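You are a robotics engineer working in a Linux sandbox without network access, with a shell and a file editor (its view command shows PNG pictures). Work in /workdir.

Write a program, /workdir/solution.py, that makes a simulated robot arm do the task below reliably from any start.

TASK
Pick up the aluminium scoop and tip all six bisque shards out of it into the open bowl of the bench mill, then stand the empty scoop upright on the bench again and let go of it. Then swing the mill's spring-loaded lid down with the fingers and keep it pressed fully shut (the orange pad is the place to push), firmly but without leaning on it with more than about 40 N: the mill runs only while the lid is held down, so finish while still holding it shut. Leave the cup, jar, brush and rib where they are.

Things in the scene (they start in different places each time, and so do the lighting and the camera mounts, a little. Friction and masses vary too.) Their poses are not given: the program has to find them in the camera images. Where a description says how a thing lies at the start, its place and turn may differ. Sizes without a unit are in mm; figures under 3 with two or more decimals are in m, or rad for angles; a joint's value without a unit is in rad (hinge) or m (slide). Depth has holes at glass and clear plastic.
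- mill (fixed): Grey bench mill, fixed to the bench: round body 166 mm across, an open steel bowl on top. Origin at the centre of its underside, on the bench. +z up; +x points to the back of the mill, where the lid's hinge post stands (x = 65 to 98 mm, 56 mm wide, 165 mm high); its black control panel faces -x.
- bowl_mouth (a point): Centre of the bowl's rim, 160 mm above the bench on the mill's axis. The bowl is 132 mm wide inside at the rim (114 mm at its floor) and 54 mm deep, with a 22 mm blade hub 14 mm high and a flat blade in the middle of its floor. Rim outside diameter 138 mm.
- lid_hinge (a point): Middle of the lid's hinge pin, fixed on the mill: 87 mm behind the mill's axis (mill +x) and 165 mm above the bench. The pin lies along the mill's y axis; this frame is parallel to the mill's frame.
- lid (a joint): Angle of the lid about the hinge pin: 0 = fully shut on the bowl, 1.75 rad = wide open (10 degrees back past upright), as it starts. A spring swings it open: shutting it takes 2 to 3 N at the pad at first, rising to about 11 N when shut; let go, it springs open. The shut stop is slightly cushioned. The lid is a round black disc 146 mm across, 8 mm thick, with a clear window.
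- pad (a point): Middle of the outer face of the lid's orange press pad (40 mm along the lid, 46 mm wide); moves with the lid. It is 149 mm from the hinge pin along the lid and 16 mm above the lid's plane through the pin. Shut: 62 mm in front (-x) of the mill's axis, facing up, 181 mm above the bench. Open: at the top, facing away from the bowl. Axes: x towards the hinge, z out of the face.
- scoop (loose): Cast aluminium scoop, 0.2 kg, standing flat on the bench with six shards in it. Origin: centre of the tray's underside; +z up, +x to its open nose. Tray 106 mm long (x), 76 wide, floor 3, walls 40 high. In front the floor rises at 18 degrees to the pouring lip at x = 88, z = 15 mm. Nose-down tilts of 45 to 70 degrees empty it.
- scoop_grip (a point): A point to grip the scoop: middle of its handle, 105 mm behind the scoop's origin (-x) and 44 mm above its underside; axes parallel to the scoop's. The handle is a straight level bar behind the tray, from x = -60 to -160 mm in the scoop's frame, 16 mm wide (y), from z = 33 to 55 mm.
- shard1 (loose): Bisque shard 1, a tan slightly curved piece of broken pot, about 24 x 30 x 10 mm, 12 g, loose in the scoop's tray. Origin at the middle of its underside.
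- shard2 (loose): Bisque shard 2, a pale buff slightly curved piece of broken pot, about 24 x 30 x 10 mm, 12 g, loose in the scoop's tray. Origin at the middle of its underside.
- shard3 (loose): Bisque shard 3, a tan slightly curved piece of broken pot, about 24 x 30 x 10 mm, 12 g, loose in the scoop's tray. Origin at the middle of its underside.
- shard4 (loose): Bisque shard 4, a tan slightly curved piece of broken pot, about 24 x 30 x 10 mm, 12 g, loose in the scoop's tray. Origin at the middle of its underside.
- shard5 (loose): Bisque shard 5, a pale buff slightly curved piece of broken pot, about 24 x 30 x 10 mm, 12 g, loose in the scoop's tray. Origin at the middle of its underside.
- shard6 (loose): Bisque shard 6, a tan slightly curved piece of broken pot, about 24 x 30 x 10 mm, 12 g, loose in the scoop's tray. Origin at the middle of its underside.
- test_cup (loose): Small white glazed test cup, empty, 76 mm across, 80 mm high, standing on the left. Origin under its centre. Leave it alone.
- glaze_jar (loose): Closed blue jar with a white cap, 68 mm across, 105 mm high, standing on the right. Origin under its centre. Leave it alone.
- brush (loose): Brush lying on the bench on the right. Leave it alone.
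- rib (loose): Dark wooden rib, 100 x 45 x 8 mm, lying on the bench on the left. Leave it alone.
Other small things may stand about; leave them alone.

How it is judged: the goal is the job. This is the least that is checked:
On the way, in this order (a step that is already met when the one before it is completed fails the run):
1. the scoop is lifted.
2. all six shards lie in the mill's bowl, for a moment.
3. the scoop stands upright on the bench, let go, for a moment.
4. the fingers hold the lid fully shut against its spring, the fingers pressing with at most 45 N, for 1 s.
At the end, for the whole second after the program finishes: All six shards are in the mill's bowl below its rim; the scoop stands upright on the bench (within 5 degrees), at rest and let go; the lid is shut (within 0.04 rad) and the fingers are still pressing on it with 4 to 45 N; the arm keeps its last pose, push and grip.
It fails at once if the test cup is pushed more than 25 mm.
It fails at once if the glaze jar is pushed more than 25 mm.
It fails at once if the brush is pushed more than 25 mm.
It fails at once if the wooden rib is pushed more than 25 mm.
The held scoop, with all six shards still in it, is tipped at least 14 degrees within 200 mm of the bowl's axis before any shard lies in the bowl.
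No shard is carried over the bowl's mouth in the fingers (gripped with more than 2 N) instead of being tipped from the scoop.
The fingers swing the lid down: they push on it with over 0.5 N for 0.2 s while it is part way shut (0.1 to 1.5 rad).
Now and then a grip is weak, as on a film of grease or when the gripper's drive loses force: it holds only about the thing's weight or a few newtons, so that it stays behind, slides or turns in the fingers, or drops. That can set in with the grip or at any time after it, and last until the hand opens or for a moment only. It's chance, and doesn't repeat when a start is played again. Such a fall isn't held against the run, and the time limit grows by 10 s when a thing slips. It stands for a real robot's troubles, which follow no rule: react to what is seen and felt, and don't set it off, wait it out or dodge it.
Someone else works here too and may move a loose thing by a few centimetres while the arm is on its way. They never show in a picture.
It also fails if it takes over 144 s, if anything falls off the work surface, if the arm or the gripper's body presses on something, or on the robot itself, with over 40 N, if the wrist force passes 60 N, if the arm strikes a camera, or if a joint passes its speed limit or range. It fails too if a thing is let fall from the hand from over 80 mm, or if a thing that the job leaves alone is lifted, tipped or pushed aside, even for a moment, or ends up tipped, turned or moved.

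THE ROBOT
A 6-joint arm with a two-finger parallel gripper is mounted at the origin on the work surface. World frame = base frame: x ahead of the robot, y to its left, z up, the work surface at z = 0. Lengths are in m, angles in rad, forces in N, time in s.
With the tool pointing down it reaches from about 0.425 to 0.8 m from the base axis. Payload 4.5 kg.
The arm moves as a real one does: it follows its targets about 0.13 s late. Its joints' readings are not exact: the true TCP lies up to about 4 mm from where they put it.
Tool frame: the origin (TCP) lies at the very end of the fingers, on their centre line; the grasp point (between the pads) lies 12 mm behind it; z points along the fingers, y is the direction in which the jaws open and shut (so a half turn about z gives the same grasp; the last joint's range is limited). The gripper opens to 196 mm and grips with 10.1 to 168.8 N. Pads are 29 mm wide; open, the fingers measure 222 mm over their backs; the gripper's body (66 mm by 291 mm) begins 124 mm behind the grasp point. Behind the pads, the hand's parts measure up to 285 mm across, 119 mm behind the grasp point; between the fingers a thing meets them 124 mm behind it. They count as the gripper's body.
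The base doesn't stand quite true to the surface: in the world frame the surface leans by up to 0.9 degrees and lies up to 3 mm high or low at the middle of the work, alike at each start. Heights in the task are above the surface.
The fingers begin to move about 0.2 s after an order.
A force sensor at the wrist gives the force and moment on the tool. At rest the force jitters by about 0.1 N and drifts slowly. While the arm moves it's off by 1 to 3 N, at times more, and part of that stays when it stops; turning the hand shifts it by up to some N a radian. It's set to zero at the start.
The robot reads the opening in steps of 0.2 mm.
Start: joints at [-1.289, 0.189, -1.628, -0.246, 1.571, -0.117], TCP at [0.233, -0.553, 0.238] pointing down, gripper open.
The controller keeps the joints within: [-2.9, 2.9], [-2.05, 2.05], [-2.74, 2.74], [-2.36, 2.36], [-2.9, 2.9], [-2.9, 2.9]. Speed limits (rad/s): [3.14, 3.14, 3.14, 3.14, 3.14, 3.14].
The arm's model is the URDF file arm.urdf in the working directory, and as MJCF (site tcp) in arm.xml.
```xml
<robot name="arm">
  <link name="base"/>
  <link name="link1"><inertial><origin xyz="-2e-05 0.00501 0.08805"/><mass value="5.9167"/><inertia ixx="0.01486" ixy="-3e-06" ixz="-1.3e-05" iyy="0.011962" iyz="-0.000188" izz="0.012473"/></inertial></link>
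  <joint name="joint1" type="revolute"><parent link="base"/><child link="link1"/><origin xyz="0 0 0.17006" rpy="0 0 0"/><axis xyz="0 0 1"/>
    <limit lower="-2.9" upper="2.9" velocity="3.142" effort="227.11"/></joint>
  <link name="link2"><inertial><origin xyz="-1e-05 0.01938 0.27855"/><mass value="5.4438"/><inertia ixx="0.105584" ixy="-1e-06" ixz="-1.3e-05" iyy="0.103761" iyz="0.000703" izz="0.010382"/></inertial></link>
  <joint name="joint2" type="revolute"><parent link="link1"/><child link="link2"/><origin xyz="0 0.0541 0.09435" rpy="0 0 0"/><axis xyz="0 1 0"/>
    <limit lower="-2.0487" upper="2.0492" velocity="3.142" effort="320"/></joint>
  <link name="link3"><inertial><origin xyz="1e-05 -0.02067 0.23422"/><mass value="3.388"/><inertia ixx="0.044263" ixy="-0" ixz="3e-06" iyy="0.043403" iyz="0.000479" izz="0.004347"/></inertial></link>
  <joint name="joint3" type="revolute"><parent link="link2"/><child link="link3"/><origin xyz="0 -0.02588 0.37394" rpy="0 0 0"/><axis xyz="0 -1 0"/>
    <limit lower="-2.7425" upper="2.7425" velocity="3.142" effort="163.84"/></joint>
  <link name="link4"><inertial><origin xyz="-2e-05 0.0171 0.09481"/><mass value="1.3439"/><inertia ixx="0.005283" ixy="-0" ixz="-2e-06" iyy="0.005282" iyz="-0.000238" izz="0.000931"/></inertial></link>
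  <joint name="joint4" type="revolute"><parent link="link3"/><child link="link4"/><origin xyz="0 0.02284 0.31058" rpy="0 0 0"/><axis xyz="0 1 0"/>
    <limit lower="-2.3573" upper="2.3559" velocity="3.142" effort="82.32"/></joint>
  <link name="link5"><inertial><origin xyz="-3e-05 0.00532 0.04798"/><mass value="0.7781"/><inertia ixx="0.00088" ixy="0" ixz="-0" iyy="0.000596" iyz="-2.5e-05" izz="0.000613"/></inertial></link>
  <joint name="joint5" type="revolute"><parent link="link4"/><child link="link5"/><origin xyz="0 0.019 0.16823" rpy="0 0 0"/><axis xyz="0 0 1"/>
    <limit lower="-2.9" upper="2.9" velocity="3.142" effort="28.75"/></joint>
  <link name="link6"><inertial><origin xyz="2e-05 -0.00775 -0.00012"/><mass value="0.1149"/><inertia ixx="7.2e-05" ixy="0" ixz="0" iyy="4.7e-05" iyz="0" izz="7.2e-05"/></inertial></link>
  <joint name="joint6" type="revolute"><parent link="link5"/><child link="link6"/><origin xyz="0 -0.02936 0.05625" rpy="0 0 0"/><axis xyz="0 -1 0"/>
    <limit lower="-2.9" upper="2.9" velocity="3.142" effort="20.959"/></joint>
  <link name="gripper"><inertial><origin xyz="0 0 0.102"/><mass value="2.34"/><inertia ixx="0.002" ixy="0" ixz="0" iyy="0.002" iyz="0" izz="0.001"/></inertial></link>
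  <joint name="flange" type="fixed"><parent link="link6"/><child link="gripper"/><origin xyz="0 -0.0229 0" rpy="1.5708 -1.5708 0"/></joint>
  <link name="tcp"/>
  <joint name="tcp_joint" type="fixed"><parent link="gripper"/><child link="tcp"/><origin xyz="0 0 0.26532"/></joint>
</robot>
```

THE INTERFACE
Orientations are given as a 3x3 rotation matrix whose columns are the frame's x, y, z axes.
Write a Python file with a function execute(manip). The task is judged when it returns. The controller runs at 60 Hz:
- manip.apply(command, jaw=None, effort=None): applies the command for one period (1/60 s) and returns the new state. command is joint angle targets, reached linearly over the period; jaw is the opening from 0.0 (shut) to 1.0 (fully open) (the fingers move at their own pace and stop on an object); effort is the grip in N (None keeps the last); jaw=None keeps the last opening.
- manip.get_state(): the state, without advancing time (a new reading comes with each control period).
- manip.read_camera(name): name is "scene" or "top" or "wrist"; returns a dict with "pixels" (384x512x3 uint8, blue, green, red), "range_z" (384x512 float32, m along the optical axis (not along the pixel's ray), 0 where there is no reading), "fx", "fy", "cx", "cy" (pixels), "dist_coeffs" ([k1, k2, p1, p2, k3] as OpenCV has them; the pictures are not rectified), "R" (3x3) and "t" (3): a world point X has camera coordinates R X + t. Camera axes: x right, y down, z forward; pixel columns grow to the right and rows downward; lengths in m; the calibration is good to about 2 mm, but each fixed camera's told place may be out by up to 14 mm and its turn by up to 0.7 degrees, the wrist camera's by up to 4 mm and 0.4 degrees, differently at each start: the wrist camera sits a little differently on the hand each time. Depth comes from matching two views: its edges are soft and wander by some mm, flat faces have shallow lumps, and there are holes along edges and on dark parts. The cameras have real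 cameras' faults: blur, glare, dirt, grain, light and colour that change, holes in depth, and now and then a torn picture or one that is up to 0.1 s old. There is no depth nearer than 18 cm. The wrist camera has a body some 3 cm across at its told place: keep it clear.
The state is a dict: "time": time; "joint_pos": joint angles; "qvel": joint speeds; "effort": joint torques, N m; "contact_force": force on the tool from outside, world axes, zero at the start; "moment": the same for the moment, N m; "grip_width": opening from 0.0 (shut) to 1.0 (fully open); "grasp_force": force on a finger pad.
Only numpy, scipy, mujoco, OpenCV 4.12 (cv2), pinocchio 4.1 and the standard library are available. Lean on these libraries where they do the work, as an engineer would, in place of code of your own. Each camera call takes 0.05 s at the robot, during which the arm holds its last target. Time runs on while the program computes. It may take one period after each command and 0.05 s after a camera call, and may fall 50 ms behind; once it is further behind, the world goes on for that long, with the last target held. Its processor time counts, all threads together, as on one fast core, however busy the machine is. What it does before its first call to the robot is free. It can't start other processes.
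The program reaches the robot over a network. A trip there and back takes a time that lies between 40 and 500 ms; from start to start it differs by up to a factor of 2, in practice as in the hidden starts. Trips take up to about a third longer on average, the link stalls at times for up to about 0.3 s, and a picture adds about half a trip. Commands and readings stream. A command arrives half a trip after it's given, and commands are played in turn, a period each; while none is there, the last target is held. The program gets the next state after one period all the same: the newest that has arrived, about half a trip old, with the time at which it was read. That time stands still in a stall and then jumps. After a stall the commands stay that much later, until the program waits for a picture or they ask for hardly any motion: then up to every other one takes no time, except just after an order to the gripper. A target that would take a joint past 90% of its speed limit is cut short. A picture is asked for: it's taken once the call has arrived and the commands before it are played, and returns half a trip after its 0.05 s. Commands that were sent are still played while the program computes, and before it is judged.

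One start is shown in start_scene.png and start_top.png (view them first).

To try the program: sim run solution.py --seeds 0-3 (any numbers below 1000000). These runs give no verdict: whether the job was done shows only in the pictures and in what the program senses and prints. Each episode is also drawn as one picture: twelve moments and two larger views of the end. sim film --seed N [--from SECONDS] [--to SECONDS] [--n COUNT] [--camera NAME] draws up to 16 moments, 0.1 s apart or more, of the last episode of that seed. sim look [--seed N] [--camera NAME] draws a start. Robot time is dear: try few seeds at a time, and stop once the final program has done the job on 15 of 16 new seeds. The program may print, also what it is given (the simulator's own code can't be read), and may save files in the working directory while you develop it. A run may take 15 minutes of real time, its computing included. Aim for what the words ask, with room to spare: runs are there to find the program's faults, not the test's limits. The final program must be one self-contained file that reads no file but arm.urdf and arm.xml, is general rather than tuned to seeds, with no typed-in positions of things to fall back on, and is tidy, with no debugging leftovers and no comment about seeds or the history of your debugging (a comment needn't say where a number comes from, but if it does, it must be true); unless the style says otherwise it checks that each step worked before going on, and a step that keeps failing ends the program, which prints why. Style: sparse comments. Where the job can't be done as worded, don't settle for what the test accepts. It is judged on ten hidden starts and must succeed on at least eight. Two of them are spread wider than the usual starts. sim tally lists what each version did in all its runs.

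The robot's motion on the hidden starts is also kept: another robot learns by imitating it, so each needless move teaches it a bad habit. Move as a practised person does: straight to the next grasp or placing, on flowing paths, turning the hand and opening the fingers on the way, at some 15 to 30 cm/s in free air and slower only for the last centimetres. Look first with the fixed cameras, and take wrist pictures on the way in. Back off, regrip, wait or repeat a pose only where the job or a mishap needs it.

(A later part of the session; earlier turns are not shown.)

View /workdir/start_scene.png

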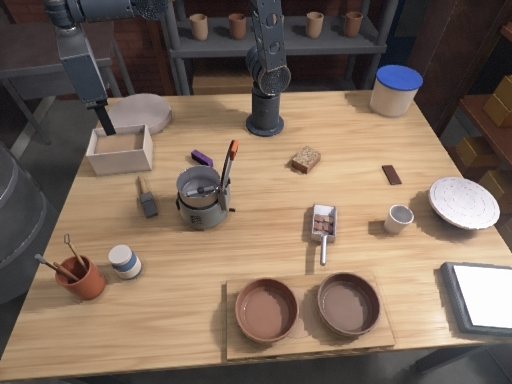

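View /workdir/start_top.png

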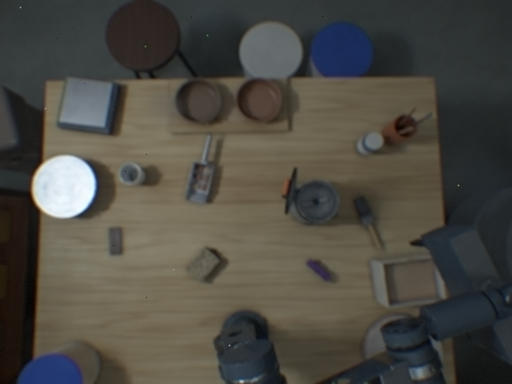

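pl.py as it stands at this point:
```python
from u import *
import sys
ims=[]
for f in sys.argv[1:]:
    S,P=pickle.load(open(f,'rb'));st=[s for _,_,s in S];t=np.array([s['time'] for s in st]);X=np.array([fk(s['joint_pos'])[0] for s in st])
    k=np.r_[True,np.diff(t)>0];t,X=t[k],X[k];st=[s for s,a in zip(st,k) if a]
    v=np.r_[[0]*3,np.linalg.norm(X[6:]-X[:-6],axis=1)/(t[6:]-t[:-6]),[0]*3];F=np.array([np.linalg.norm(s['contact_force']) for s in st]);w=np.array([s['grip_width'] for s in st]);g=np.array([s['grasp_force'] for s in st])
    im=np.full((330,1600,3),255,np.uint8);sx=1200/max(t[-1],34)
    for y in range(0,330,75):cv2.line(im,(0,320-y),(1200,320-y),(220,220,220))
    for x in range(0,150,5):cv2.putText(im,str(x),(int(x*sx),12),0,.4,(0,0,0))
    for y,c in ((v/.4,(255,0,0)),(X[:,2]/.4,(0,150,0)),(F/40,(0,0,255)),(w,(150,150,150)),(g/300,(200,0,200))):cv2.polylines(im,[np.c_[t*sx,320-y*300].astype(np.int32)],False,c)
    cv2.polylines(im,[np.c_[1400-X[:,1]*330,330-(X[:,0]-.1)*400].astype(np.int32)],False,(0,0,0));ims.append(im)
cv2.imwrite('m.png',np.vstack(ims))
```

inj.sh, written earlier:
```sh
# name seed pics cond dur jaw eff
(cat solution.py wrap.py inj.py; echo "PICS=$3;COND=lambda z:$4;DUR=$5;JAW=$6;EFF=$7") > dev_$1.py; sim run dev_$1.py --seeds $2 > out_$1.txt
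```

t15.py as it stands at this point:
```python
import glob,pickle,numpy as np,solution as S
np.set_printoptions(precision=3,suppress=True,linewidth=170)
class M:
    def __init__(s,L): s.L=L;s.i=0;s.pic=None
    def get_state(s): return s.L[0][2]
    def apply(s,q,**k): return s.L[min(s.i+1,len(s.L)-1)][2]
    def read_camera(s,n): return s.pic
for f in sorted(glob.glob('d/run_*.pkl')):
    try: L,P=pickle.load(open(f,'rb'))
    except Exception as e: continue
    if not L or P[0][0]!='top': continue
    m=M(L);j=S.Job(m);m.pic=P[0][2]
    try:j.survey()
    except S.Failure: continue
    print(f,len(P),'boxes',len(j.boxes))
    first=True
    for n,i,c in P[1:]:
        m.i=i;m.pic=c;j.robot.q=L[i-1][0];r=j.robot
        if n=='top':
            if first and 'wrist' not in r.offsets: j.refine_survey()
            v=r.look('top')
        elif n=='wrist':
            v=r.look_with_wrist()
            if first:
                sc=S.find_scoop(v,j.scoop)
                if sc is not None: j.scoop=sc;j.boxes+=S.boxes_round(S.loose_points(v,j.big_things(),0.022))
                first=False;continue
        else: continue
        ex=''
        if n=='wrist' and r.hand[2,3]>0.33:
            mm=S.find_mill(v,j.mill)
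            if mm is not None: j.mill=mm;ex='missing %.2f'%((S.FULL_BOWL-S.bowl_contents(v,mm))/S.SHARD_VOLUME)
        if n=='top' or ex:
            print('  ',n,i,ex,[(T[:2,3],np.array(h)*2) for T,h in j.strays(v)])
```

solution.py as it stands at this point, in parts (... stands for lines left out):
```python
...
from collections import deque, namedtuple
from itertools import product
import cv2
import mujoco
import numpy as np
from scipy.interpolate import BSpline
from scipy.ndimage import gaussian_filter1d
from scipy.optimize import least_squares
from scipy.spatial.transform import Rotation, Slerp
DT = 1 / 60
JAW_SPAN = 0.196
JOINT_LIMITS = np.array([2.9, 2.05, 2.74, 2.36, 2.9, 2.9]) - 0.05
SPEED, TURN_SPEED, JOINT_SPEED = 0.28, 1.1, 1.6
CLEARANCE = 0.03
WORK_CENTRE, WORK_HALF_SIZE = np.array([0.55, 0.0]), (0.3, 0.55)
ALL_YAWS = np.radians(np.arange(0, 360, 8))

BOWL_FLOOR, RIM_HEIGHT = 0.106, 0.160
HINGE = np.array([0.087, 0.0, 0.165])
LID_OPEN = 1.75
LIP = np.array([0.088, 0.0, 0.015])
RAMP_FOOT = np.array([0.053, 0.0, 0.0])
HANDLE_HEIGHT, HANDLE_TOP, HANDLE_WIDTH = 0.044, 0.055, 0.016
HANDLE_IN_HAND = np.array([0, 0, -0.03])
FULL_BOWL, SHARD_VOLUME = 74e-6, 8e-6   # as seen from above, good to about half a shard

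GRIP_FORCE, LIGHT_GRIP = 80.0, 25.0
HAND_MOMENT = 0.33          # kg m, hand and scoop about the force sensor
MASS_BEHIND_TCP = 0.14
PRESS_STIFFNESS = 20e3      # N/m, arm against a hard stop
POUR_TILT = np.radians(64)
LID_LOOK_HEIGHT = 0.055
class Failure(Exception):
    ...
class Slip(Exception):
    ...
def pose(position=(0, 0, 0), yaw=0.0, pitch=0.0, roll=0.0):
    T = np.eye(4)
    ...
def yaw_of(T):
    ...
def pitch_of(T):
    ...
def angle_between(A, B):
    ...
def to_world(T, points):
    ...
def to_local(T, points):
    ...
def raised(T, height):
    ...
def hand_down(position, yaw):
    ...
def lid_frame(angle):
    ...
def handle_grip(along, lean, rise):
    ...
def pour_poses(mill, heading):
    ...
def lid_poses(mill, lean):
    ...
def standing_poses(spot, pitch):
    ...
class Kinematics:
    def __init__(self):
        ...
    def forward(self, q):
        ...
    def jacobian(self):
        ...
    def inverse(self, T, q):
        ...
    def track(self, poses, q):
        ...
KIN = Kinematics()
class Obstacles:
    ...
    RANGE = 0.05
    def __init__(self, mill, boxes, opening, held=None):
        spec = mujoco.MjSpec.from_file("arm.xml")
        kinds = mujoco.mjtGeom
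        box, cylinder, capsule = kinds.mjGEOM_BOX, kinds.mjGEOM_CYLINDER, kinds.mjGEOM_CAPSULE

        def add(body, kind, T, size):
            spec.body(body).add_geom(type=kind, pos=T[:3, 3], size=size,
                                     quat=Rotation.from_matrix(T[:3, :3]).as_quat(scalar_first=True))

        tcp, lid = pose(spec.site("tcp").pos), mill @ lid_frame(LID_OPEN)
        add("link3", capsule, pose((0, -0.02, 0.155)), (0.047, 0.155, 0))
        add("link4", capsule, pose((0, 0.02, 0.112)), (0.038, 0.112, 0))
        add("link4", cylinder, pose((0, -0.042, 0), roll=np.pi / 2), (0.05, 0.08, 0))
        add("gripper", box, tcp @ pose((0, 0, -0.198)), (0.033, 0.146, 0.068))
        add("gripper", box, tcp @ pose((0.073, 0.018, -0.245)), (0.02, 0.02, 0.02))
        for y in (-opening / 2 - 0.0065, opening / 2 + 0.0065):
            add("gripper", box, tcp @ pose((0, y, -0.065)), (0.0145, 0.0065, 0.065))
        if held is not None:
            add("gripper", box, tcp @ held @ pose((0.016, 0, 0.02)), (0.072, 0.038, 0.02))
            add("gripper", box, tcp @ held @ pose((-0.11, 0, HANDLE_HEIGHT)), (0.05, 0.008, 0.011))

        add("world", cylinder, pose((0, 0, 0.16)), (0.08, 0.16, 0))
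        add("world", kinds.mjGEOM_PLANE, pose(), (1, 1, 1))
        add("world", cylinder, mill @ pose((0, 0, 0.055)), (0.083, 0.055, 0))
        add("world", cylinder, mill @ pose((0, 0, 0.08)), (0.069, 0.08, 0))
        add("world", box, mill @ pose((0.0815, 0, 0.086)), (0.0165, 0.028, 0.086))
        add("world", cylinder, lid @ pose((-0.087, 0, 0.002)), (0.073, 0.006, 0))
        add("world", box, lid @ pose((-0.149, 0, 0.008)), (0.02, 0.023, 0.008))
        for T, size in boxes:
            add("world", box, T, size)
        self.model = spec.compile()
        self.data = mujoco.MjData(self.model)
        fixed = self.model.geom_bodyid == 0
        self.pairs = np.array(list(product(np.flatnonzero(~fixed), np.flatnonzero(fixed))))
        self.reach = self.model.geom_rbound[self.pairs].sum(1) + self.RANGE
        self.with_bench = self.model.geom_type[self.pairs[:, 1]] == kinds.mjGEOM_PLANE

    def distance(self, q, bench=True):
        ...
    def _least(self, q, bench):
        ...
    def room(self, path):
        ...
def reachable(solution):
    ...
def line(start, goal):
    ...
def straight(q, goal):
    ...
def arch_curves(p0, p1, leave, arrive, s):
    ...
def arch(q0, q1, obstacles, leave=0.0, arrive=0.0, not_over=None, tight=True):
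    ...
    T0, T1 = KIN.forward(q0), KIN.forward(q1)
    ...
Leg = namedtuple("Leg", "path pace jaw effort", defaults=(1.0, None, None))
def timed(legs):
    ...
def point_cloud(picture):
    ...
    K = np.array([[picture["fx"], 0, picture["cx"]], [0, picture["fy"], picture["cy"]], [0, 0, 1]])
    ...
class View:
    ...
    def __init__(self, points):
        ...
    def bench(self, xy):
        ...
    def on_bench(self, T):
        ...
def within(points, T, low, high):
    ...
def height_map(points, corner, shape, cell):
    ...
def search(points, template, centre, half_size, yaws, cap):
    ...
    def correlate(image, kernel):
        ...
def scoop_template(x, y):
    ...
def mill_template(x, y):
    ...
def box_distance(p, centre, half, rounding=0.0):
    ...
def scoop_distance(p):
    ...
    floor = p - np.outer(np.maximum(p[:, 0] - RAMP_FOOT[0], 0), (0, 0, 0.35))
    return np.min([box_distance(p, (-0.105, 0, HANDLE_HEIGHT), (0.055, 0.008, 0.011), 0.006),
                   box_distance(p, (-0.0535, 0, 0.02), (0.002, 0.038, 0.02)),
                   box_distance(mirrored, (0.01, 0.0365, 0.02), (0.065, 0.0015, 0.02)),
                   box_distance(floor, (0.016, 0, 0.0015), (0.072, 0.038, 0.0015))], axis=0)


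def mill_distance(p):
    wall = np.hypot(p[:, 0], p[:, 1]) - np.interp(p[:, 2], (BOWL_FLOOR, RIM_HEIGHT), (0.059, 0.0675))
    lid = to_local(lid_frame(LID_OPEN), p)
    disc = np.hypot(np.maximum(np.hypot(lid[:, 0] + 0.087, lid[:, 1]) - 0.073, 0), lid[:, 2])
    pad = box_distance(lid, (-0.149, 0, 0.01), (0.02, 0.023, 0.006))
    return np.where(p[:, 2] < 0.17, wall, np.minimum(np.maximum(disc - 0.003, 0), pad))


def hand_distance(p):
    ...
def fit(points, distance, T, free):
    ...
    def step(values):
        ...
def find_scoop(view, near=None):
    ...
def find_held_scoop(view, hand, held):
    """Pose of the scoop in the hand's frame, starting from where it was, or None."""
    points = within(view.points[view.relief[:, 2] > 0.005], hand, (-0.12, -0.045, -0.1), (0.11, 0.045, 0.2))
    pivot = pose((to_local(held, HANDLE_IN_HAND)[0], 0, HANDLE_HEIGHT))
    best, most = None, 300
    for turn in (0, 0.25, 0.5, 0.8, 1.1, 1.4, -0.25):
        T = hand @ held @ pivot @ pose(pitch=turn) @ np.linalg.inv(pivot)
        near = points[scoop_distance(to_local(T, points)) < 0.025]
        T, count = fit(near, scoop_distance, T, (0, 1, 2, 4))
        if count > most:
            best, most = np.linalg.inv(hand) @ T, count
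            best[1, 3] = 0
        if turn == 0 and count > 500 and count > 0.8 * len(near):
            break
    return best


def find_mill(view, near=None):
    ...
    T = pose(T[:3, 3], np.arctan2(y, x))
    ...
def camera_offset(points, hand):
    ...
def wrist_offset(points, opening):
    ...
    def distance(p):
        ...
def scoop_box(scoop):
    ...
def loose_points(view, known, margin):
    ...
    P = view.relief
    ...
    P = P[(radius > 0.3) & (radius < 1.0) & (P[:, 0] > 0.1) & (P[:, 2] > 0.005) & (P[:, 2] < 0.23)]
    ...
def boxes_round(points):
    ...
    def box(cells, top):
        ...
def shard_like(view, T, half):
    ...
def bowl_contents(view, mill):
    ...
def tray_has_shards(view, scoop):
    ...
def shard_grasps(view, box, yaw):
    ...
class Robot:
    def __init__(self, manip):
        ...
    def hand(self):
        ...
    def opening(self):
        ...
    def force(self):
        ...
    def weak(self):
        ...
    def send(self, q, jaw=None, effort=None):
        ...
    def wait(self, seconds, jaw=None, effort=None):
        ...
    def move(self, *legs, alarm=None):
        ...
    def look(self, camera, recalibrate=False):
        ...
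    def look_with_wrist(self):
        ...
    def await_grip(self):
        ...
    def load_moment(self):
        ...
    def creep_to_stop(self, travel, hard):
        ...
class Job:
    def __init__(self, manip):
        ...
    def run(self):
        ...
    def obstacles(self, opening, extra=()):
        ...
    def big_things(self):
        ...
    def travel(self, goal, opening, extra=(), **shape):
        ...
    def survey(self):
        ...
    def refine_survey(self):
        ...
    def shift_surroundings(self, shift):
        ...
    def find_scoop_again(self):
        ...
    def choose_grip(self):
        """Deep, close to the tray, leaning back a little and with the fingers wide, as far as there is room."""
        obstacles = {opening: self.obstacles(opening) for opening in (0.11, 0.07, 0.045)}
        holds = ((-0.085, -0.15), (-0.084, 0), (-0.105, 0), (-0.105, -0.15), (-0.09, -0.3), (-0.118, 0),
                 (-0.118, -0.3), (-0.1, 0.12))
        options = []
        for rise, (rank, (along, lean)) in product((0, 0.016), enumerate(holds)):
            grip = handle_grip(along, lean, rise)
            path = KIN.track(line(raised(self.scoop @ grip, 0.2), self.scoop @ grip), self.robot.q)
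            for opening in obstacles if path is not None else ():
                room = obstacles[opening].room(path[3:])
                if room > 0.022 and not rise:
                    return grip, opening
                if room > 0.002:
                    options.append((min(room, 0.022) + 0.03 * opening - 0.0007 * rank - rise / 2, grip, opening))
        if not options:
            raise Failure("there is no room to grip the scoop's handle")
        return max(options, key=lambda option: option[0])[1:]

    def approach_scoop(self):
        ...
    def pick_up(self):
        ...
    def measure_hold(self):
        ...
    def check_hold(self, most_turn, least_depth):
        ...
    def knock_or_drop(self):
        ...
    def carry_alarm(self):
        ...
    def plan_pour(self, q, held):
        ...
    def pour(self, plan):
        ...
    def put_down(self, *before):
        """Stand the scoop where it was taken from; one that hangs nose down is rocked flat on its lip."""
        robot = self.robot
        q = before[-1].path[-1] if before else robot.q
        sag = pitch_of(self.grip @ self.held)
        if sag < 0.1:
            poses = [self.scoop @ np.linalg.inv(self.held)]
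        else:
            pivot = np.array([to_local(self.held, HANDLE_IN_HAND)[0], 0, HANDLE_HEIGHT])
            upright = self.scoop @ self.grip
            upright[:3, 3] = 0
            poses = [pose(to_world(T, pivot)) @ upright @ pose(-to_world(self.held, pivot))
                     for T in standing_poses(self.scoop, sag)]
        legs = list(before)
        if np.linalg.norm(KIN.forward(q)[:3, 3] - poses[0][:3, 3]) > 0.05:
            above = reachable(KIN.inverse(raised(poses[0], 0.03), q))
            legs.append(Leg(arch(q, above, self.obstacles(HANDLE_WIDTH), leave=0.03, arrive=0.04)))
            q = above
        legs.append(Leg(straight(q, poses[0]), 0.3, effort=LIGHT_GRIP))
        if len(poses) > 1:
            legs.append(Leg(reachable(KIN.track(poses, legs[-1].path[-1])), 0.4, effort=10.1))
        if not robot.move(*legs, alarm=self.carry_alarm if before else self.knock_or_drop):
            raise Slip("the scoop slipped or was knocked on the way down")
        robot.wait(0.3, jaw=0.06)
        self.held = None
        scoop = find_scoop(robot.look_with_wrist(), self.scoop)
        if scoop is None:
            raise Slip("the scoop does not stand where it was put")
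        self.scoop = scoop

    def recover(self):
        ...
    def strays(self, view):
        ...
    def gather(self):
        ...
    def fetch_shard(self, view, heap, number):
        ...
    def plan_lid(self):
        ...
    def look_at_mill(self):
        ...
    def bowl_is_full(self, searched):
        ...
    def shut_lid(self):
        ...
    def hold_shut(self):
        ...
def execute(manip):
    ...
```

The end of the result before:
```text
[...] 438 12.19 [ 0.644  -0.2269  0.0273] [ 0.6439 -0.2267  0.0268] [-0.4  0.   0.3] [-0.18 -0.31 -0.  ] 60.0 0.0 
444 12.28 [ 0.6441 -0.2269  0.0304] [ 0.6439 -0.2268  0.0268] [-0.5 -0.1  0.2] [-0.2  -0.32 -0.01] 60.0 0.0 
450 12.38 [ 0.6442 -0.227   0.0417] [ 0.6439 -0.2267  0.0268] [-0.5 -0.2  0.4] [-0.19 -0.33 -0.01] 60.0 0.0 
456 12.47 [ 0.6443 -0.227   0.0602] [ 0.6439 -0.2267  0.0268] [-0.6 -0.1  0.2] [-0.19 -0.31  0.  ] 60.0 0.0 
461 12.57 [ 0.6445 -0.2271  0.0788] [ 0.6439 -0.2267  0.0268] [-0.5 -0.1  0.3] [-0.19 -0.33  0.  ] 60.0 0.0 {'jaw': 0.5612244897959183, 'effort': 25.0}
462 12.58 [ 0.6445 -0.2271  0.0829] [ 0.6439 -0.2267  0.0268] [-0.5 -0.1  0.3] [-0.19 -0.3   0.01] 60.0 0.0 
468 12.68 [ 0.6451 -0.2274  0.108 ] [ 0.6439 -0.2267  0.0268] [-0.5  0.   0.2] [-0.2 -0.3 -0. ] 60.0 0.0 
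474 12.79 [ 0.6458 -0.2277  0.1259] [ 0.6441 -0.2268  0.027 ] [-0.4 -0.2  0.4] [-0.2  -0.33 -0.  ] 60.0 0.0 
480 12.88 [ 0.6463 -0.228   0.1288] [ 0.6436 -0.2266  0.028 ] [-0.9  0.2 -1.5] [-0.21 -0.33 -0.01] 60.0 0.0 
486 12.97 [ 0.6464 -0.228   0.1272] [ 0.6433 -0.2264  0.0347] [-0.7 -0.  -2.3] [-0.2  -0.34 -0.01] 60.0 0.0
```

```bash
cd /workdir && cp solution.py v_before.py && python3 - <<'E'
s=open('solution.py').read()
def rep(a,b):
    global s
    assert s.count(a)==1,a
    s=s.replace(a,b)
rep('''def mill_distance(p):''','''def scoop_distance_from_above(p):
    """The same, except that the handle's hidden underside is no match for a point."""
    under = (p[:, 0] < -0.06) & (p[:, 2] < HANDLE_TOP - 0.006)
    return np.where(under, p[:, 2] - HANDLE_TOP, scoop_distance(p))


def mill_distance(p):''')
rep("T, count = fit(near, scoop_distance, T, (0, 1, 2, 4))","T, count = fit(near, scoop_distance_from_above if turn < 1 else scoop_distance, T, (0, 1, 2, 4))")
open('solution.py','w').write(s)
E
cat > t22.py <<'E'
import sys,glob,pickle,numpy as np,cv2,time,solution as S,v_before as B
exec(open('t15.py').read().split('for f in')[0])
for f in sorted(glob.glob('d/run_*.pkl'))[-15:]:
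    L,P=pickle.load(open(f,'rb'));m=M(L);r=S.Robot(m);print(f[-14:])
    h0=np.linalg.inv(S.handle_grip(-.085,-.15,0.016 if '4505348156' in f else 0));held={S:h0,B:h0}
    for n,i,c in P:
        if n!='wrist' or i>=len(L)-1: continue
        m.i=i;m.pic=c;r.q=L[i-1][0];v=r.look_with_wrist()
        if not 0.012<r.opening<0.02: held={S:h0,B:h0};continue
        o='   z %.3f'%r.hand[2,3]
        for X in (B,S):
            t=time.time();h=X.find_held_scoop(v,r.hand,held[X]);t=time.time()-t
            if h is None: o+=' | None';continue
            held[X]=h;o+=' | tip %s sag %5.1f scoop z %.3f  t %.2f'%(S.to_local(h,(0,0,0))[[0,2]]*1e3,np.degrees(S.pitch_of(np.linalg.inv(h0)@h)),(r.hand@h)[2,3],t)
        print(o)
E
python3 t22.py
```

```text
1164694205.pkl
   z 0.042 | tip [-78.57   16.466] sag  -0.1 scoop z 0.025  t 0.03 | tip [-78.463  16.074] sag  -0.8 scoop z 0.027  t 0.04
   z 0.258 | tip [-78.017  15.299] sag  -0.4 scoop z 0.232  t 0.03 | tip [-77.969  14.959] sag  -1.0 scoop z 0.233  t 0.04
3594496502.pkl
   z 0.047 | tip [-75.611  24.47 ] sag  -0.4 scoop z 0.023  t 0.07 | tip [-79.12  45.16] sag  -0.7 scoop z 0.003  t 0.05
   z 0.047 | tip [-75.545  25.034] sag   0.2 scoop z 0.022  t 0.04 | tip [-78.901  44.938] sag  -1.0 scoop z 0.003  t 0.03
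   z 0.047 | tip [-81.612  16.102] sag  -0.2 scoop z 0.031  t 0.03 | tip [-81.713  15.961] sag  -0.4 scoop z 0.031  t 0.03
   z 0.263 | tip [-80.508  14.544] sag  -0.2 scoop z 0.237  t 0.03 | tip [-80.424  14.19 ] sag  -0.7 scoop z 0.238  t 0.04
2767799392.pkl
   z 0.045 | tip [-78.333  16.26 ] sag  -0.4 scoop z 0.030  t 0.03 | tip [-78.176  16.133] sag  -0.6 scoop z 0.030  t 0.04
   z 0.262 | tip [-84.525  36.035] sag   7.1 scoop z 0.204  t 0.06 | tip [-82.719  36.909] sag   7.9 scoop z 0.203  t 0.06
   z 0.262 | tip [-85.231  36.371] sag   6.9 scoop z 0.204  t 0.05 | tip [-83.438  37.541] sag   8.1 scoop z 0.202  t 0.05
   z 0.045 | tip [-81.902  16.329] sag  -0.2 scoop z 0.029  t 0.02 | tip [-81.936  16.175] sag  -0.5 scoop z 0.030  t 0.03
   z 0.261 | tip [-81.109  15.372] sag  -0.3 scoop z 0.234  t 0.02 | tip [-81.191  15.389] sag  -0.3 scoop z 0.234  t 0.02
4057329233.pkl
   z 0.043 | tip [-78.748  15.88 ] sag  -0.2 scoop z 0.028  t 0.03 | tip [-78.849  15.618] sag  -0.5 scoop z 0.029  t 0.05
   z 0.044 | tip [-81.892  15.563] sag  -0.2 scoop z 0.029  t 0.03 | tip [-81.999  14.838] sag  -1.1 scoop z 0.031  t 0.07
   z 0.260 | tip [-80.741  14.928] sag  -0.2 scoop z 0.233  t 0.03 | tip [-80.756  14.52 ] sag  -0.7 scoop z 0.234  t 0.04
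3420088386.pkl
   z 0.048 | tip [-78.745  16.577] sag  -0.3 scoop z 0.032  t 0.05 | tip [-78.705  16.518] sag  -0.4 scoop z 0.033  t 0.06
   z 0.263 | tip [-79.727  18.322] sag   9.9 scoop z 0.221  t 0.06 | tip [-80.266  17.18 ] sag   8.7 scoop z 0.223  t 0.04
   z 0.263 | tip [-77.902  19.163] sag  10.1 scoop z 0.220  t 0.02 | tip [-78.608  18.019] sag   9.0 scoop z 0.222  t 0.03
   z 0.048 | tip [-81.671  16.559] sag  -0.0 scoop z 0.032  t 0.02 | tip [-81.821  16.192] sag  -0.5 scoop z 0.033  t 0.04
   z 0.263 | tip [-82.654  15.339] sag   0.0 scoop z 0.236  t 0.03 | tip [-82.572  14.986] sag  -0.7 scoop z 0.237  t 0.04
6398466116.pkl
   z 0.045 | tip [-78.665  16.033] sag   4.5 scoop z 0.022  t 0.03 | tip [-78.675  15.903] sag   4.3 scoop z 0.023  t 0.04
   z 0.045 | tip [-78.596  15.826] sag   4.7 scoop z 0.022  t 0.02 | tip [-78.651  15.275] sag   3.8 scoop z 0.024  t 0.03
   z 0.045 | tip [-79.324  16.013] sag  -0.2 scoop z 0.029  t 0.03 | tip [-79.107  16.027] sag  -0.6 scoop z 0.029  t 0.05
   z 0.260 | tip [-80.554  14.521] sag  -0.5 scoop z 0.234  t 0.03 | tip [-80.445  14.567] sag  -0.5 scoop z 0.234  t 0.03
6404871419.pkl
   z 0.043 | tip [-82.256  16.364] sag  -0.3 scoop z 0.027  t 0.03 | tip [-82.371  16.243] sag  -0.4 scoop z 0.027  t 0.04
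   z 0.249 | None | None
2125779973.pkl
   z 0.065 | None | None
   z 0.065 | None | None
   z 0.045 | tip [-78.364  16.272] sag  -0.3 scoop z 0.029  t 0.03 | tip [-78.377  16.284] sag  -0.3 scoop z 0.029  t 0.03
   z 0.262 | tip [-77.704  15.623] sag  -0.4 scoop z 0.236  t 0.02 | tip [-77.662  15.274] sag  -0.8 scoop z 0.237  t 0.03
2125784109.pkl
   z 0.046 | tip [-78.614  14.964] sag   0.0 scoop z 0.031  t 0.02 | tip [-78.566  14.97 ] sag  -0.0 scoop z 0.031  t 0.03
   z 0.261 | tip [-78.73   12.595] sag   0.2 scoop z 0.237  t 0.02 | tip [-78.73   12.127] sag  -0.4 scoop z 0.238  t 0.04
1392329695.pkl
   z 0.067 | tip [-33.957   8.469] sag -28.6 scoop z 0.070  t 0.06 | tip [-87.019  36.562] sag -15.9 scoop z 0.042  t 0.05
   z 0.278 | tip [-13.34   20.653] sag  76.1 scoop z 0.266  t 0.25 | tip [-111.885   56.255] sag  65.8 scoop z 0.160  t 0.29
   z 0.278 | tip [ 13.422 -57.851] sag 154.7 scoop z 0.223  t 0.08 | tip [-110.731   59.541] sag  62.0 scoop z 0.158  t 0.06
   z 0.043 | tip [-78.53   15.713] sag  -0.6 scoop z 0.028  t 0.02 | tip [-78.336  15.598] sag  -0.8 scoop z 0.029  t 0.03
   z 0.259 | tip [-77.734  14.472] sag  -0.4 scoop z 0.234  t 0.03 | tip [-77.781  14.159] sag  -0.7 scoop z 0.234  t 0.03
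3092426974.pkl
   z 0.049 | tip [-78.342  15.638] sag   0.1 scoop z 0.033  t 0.03 | tip [-78.306  15.636] sag   0.1 scoop z 0.033  t 0.02
   z 0.263 | tip [-79.154  14.678] sag   0.1 scoop z 0.237  t 0.02 | tip [-79.256  14.508] sag  -0.1 scoop z 0.237  t 0.03
   z 0.321 | tip [-78.049  14.687] sag   0.7 scoop z 0.244  t 0.02 | tip [-78.054  14.611] sag   0.6 scoop z 0.244  t 0.02
6162232431.pkl
   z 0.048 | tip [-78.428  16.76 ] sag   0.1 scoop z 0.031  t 0.02 | tip [-78.441  16.684] sag  -0.0 scoop z 0.031  t 0.03
   z 0.263 | tip [-79.637  15.151] sag  -0.0 scoop z 0.236  t 0.03 | tip [-79.636  14.845] sag  -0.6 scoop z 0.237  t 0.04
6497248345.pkl
6502671677.pkl
   z 0.045 | tip [-81.637  16.141] sag  -0.2 scoop z 0.029  t 0.03 | tip [-81.701  16.027] sag  -0.3 scoop z 0.029  t 0.04
   z 0.261 | tip [-80.964  15.145] sag  -0.3 scoop z 0.234  t 0.03 | tip [-80.981  15.121] sag  -0.3 scoop z 0.234  t 0.03
4505348156.pkl
   z 0.045 | tip [-79.142  15.717] sag  -0.5 scoop z 0.030  t 0.05 | tip [-78.879  15.451] sag  -0.8 scoop z 0.031  t 0.06
   z 0.261 | tip [-78.404  14.676] sag  -0.4 scoop z 0.235  t 0.03 | tip [-78.386  14.601] sag  -0.5 scoop z 0.235  t 0.04
```

```bash
cd /workdir && python3 - <<'E'
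s=open('solution.py').read()
def rep(a,b):
    global s
    assert s.count(a)==1,a
    s=s.replace(a,b)
rep("        T, count = fit(near, scoop_distance_from_above if turn < 1 else scoop_distance, T, (0, 1, 2, 4))",
"""        if to_local(T, to_world(hand, WRIST_CAMERA))[2] > 0.1:
            T, _ = fit(near, scoop_distance_from_above, T, (0, 1, 2, 4))
        T, count = fit(near, scoop_distance, T, (0, 1, 2, 4))""")
rep("HANDLE_IN_HAND = np.array([0, 0, -0.03])\n","HANDLE_IN_HAND = np.array([0, 0, -0.03])\nWRIST_CAMERA = np.array([0.073, 0.018, -0.245])\n")
rep("pose((0.073, 0.018, -0.245))","pose(WRIST_CAMERA)")
rep('''        if not robot.move(*legs, alarm=self.carry_alarm if before else self.knock_or_drop):
            raise Slip("the scoop slipped or was knocked on the way down")
''','''        if not robot.move(*legs, alarm=self.carry_alarm if before else self.knock_or_drop):
            landed_early = robot.force[2] > 5 and robot.hand[2, 3] < self.scoop[2, 3] + HANDLE_TOP + 0.01
            if not landed_early:
                raise Slip("the scoop slipped or was knocked on the way down")
''')
open('solution.py','w').write(s)
t=open('t22.py').read()
t=t.replace("h0=np.linalg.inv(S.handle_grip(-.085,-.15,0.016 if '4505348156' in f else 0));held={S:h0,B:h0}","sc=None;last=0;h0=None")
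t=t.replace("        if not 0.012<r.opening<0.02: held={S:h0,B:h0};continue\n","""        if not 0.012<r.opening<0.02:
            s=S.find_scoop(v);sc=sc if s is None else s;h0=None;last=i;continue
        if h0 is None:
            k=[k for k in range(last,i) if L[k][1].get('effort')==80]
            if not k or sc is None: continue
            h0=np.linalg.inv(S.KIN.forward(L[k[0]][0]))@sc;h0[1,3]=0;held={S:h0,B:h0}
""")
open('t22.py','w').write(t)
E
python3 t22.py
```

```text
1164694205.pkl
   z 0.042 | tip [-78.56   16.477] sag  -0.1 scoop z 0.025  t 0.03 | tip [-78.56   16.477] sag  -0.1 scoop z 0.025  t 0.07
   z 0.258 | tip [-78.005  15.307] sag  -0.4 scoop z 0.232  t 0.04 | tip [-78.005  15.308] sag  -0.4 scoop z 0.232  t 0.06
3594496502.pkl
   z 0.047 | tip [-75.611  24.47 ] sag  -0.4 scoop z 0.023  t 0.06 | tip [-78.952  45.094] sag  -0.7 scoop z 0.003  t 0.08
   z 0.047 | tip [-75.545  25.034] sag   0.2 scoop z 0.022  t 0.04 | tip [-78.733  44.875] sag  -1.1 scoop z 0.004  t 0.04
   z 0.047 | tip [-81.612  16.102] sag  -0.2 scoop z 0.031  t 0.02 | tip [-81.612  16.102] sag  -0.2 scoop z 0.031  t 0.04
   z 0.263 | tip [-80.508  14.544] sag  -0.2 scoop z 0.237  t 0.02 | tip [-80.508  14.544] sag  -0.2 scoop z 0.237  t 0.05
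2767799392.pkl
   z 0.045 | tip [-78.333  16.26 ] sag  -0.4 scoop z 0.030  t 0.02 | tip [-78.333  16.26 ] sag  -0.4 scoop z 0.030  t 0.06
   z 0.262 | tip [-84.525  36.034] sag   7.1 scoop z 0.204  t 0.05 | tip [-83.456  37.538] sag   8.7 scoop z 0.201  t 0.08
   z 0.262 | tip [-85.231  36.37 ] sag   6.9 scoop z 0.204  t 0.04 | tip [-84.083  37.975] sag   8.7 scoop z 0.201  t 0.07
   z 0.045 | tip [-81.903  16.327] sag  -0.2 scoop z 0.029  t 0.02 | tip [-81.903  16.327] sag  -0.2 scoop z 0.029  t 0.04
   z 0.261 | tip [-81.111  15.37 ] sag  -0.3 scoop z 0.234  t 0.02 | tip [-81.111  15.37 ] sag  -0.3 scoop z 0.234  t 0.04
4057329233.pkl
   z 0.043 | tip [-78.75   15.878] sag  -0.2 scoop z 0.028  t 0.03 | tip [-78.75   15.878] sag  -0.2 scoop z 0.028  t 0.08
   z 0.044 | tip [-81.892  15.563] sag  -0.2 scoop z 0.029  t 0.03 | tip [-81.892  15.563] sag  -0.2 scoop z 0.029  t 0.09
   z 0.260 | tip [-80.741  14.929] sag  -0.2 scoop z 0.233  t 0.03 | tip [-80.741  14.929] sag  -0.2 scoop z 0.233  t 0.05
3420088386.pkl
   z 0.048 | tip [-78.747  16.575] sag  -0.3 scoop z 0.032  t 0.03 | tip [-78.747  16.575] sag  -0.3 scoop z 0.032  t 0.05
   z 0.263 | tip [-79.727  18.323] sag   9.9 scoop z 0.221  t 0.07 | tip [-79.727  18.323] sag   9.9 scoop z 0.221  t 0.09
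   z 0.263 | tip [-78.015  19.025] sag  10.0 scoop z 0.220  t 0.04 | tip [-78.015  19.025] sag  10.0 scoop z 0.220  t 0.09
   z 0.048 | tip [-81.653  16.58 ] sag  -0.0 scoop z 0.032  t 0.03 | tip [-81.653  16.58 ] sag  -0.0 scoop z 0.032  t 0.06
   z 0.263 | tip [-82.635  15.361] sag   0.0 scoop z 0.236  t 0.02 | tip [-82.635  15.361] sag   0.0 scoop z 0.236  t 0.05
6398466116.pkl
   z 0.045 | tip [-78.664  16.033] sag   4.5 scoop z 0.022  t 0.03 | tip [-78.664  16.033] sag   4.5 scoop z 0.022  t 0.04
   z 0.045 | tip [-78.596  15.826] sag   4.7 scoop z 0.022  t 0.02 | tip [-78.596  15.826] sag   4.7 scoop z 0.022  t 0.05
   z 0.045 | tip [-79.322  16.015] sag  -0.2 scoop z 0.029  t 0.03 | tip [-79.322  16.015] sag  -0.2 scoop z 0.029  t 0.08
   z 0.260 | tip [-80.553  14.523] sag  -0.5 scoop z 0.234  t 0.03 | tip [-80.553  14.523] sag  -0.5 scoop z 0.234  t 0.05
6404871419.pkl
   z 0.043 | tip [-82.26  16.36] sag  -0.3 scoop z 0.027  t 0.02 | tip [-82.26  16.36] sag  -0.3 scoop z 0.027  t 0.05
   z 0.249 | None | None
2125779973.pkl
   z 0.065 | None | None
   z 0.065 | None | None
   z 0.045 | tip [-78.363  16.273] sag  -0.3 scoop z 0.029  t 0.03 | tip [-78.363  16.273] sag  -0.3 scoop z 0.029  t 0.05
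   z 0.262 | tip [-77.702  15.625] sag  -0.4 scoop z 0.236  t 0.02 | tip [-77.702  15.625] sag  -0.4 scoop z 0.236  t 0.05
2125784109.pkl
   z 0.046 | tip [-78.614  14.964] sag   0.0 scoop z 0.031  t 0.03 | tip [-78.614  14.963] sag   0.0 scoop z 0.031  t 0.05
   z 0.261 | tip [-78.73   12.595] sag   0.2 scoop z 0.237  t 0.03 | tip [-78.73   12.595] sag   0.2 scoop z 0.237  t 0.07
1392329695.pkl
   z 0.067 | tip [-119.716   39.754] sag  -0.6 scoop z 0.028  t 0.03 | tip [-119.716   39.754] sag  -0.6 scoop z 0.028  t 0.06
   z 0.278 | tip [-109.475   62.597] sag  66.8 scoop z 0.156  t 0.31 | tip [-109.475   62.597] sag  66.8 scoop z 0.156  t 0.48
   z 0.278 | tip [-115.945   57.924] sag  72.7 scoop z 0.154  t 0.11 | tip [-115.945   57.924] sag  72.7 scoop z 0.154  t 0.11
   z 0.043 | tip [-78.264  16.193] sag  -0.2 scoop z 0.027  t 0.03 | tip [-78.264  16.193] sag  -0.2 scoop z 0.027  t 0.06
   z 0.259 | tip [-77.521  14.775] sag  -0.1 scoop z 0.233  t 0.04 | tip [-77.521  14.775] sag  -0.1 scoop z 0.233  t 0.07
3092426974.pkl
   z 0.049 | tip [-78.339  15.641] sag   0.2 scoop z 0.033  t 0.03 | tip [-78.339  15.641] sag   0.2 scoop z 0.033  t 0.06
   z 0.263 | tip [-79.151  14.68 ] sag   0.1 scoop z 0.237  t 0.03 | tip [-79.151  14.68 ] sag   0.1 scoop z 0.237  t 0.06
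   z 0.321 | tip [-78.079  14.605] sag   0.6 scoop z 0.244  t 0.03 | tip [-78.079  14.605] sag   0.6 scoop z 0.244  t 0.05
6162232431.pkl
   z 0.048 | tip [-78.424  16.764] sag   0.1 scoop z 0.031  t 0.03 | tip [-78.424  16.764] sag   0.1 scoop z 0.031  t 0.05
   z 0.263 | tip [-79.633  15.155] sag  -0.0 scoop z 0.236  t 0.03 | tip [-79.633  15.155] sag  -0.0 scoop z 0.236  t 0.06
6497248345.pkl
6502671677.pkl
   z 0.045 | tip [-81.637  16.141] sag  -0.2 scoop z 0.029  t 0.03 | tip [-81.637  16.141] sag  -0.2 scoop z 0.029  t 0.07
   z 0.261 | tip [-80.964  15.144] sag  -0.3 scoop z 0.234  t 0.03 | tip [-80.964  15.144] sag  -0.3 scoop z 0.234  t 0.05
4505348156.pkl
   z 0.045 | tip [-79.022  15.813] sag  -0.4 scoop z 0.030  t 0.03 | tip [-79.022  15.813] sag  -0.4 scoop z 0.030  t 0.06
   z 0.261 | tip [-78.404  14.676] sag  -0.4 scoop z 0.235  t 0.03 | tip [-78.404  14.675] sag  -0.4 scoop z 0.235  t 0.06
```

```bash
cd /workdir && (bash inj.sh a 119 1 "0.018<z<0.04" 0.7 0.016 10.1; cat out_a.txt); sed 's/product((0, 0.016), enumerate/product((0.016,), enumerate/' solution.py | cat - wrap.py > dev.py; sim run dev.py --seeds 104; python3 pl.py $(ls d/run_*.pkl | tail -2); python3 t22.py | tail -9
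```

View /workdir/m.png

```text
seed 119: ran (37.6 s, 0.45 s of it while the program computed)
  peaks (forces smoothed over 0.04 s; joint_speed as a share of its limit): {'wrist_N': 25.14, 'joint_speed': 0.38}
  printed:
    d/run_1799226882778369183.pkl
    INJECT 6.075 0.01805029792220081
    Recovering: the scoop has shifted in the fingers
    Recovering: the scoop did not ride steadily
    Done: the lid is held shut with 26 N.
seed 119 drawn, picture: /workdir/pics/film_64_119.png
1 run
seed 104: ran (28.81 s, 0.34 s of it while the program computed)
  peaks (forces smoothed over 0.04 s; joint_speed as a share of its limit): {'wrist_N': 28.86, 'joint_speed': 0.43}
  printed:
    d/run_1799227022901129599.pkl
    Done: the lid is held shut with 26 N.
seed 104 drawn, picture: /workdir/pics/film_65_104.png
1 run
2778369183.pkl
   z 0.047 | tip [-76.896  26.619] sag   0.8 scoop z 0.019  t 0.05 | tip [-77.15   46.198] sag  -0.7 scoop z 0.002  t 0.10
   z 0.047 | tip [-76.83   27.076] sag   1.3 scoop z 0.018  t 0.07 | tip [-76.841  45.778] sag  -1.2 scoop z 0.003  t 0.06
   z 0.047 | tip [-78.251  17.071] sag  -0.3 scoop z 0.031  t 0.03 | tip [-78.251  17.071] sag  -0.3 scoop z 0.031  t 0.06
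   z 0.140 | tip [-77.651  18.719] sag  11.7 scoop z 0.105  t 0.04 | tip [-77.651  18.719] sag  11.7 scoop z 0.105  t 0.07
   z 0.266 | tip [-75.909  19.086] sag  13.4 scoop z 0.233  t 0.04 | tip [-75.909  19.086] sag  13.4 scoop z 0.233  t 0.07
2901129599.pkl
   z 0.061 | tip [-85.414  31.655] sag   0.0 scoop z 0.029  t 0.03 | tip [-85.414  31.655] sag   0.0 scoop z 0.029  t 0.06
   z 0.277 | tip [-84.593  30.72 ] sag  -0.2 scoop z 0.234  t 0.03 | tip [-84.592  30.72 ] sag  -0.2 scoop z 0.234  t 0.05
```

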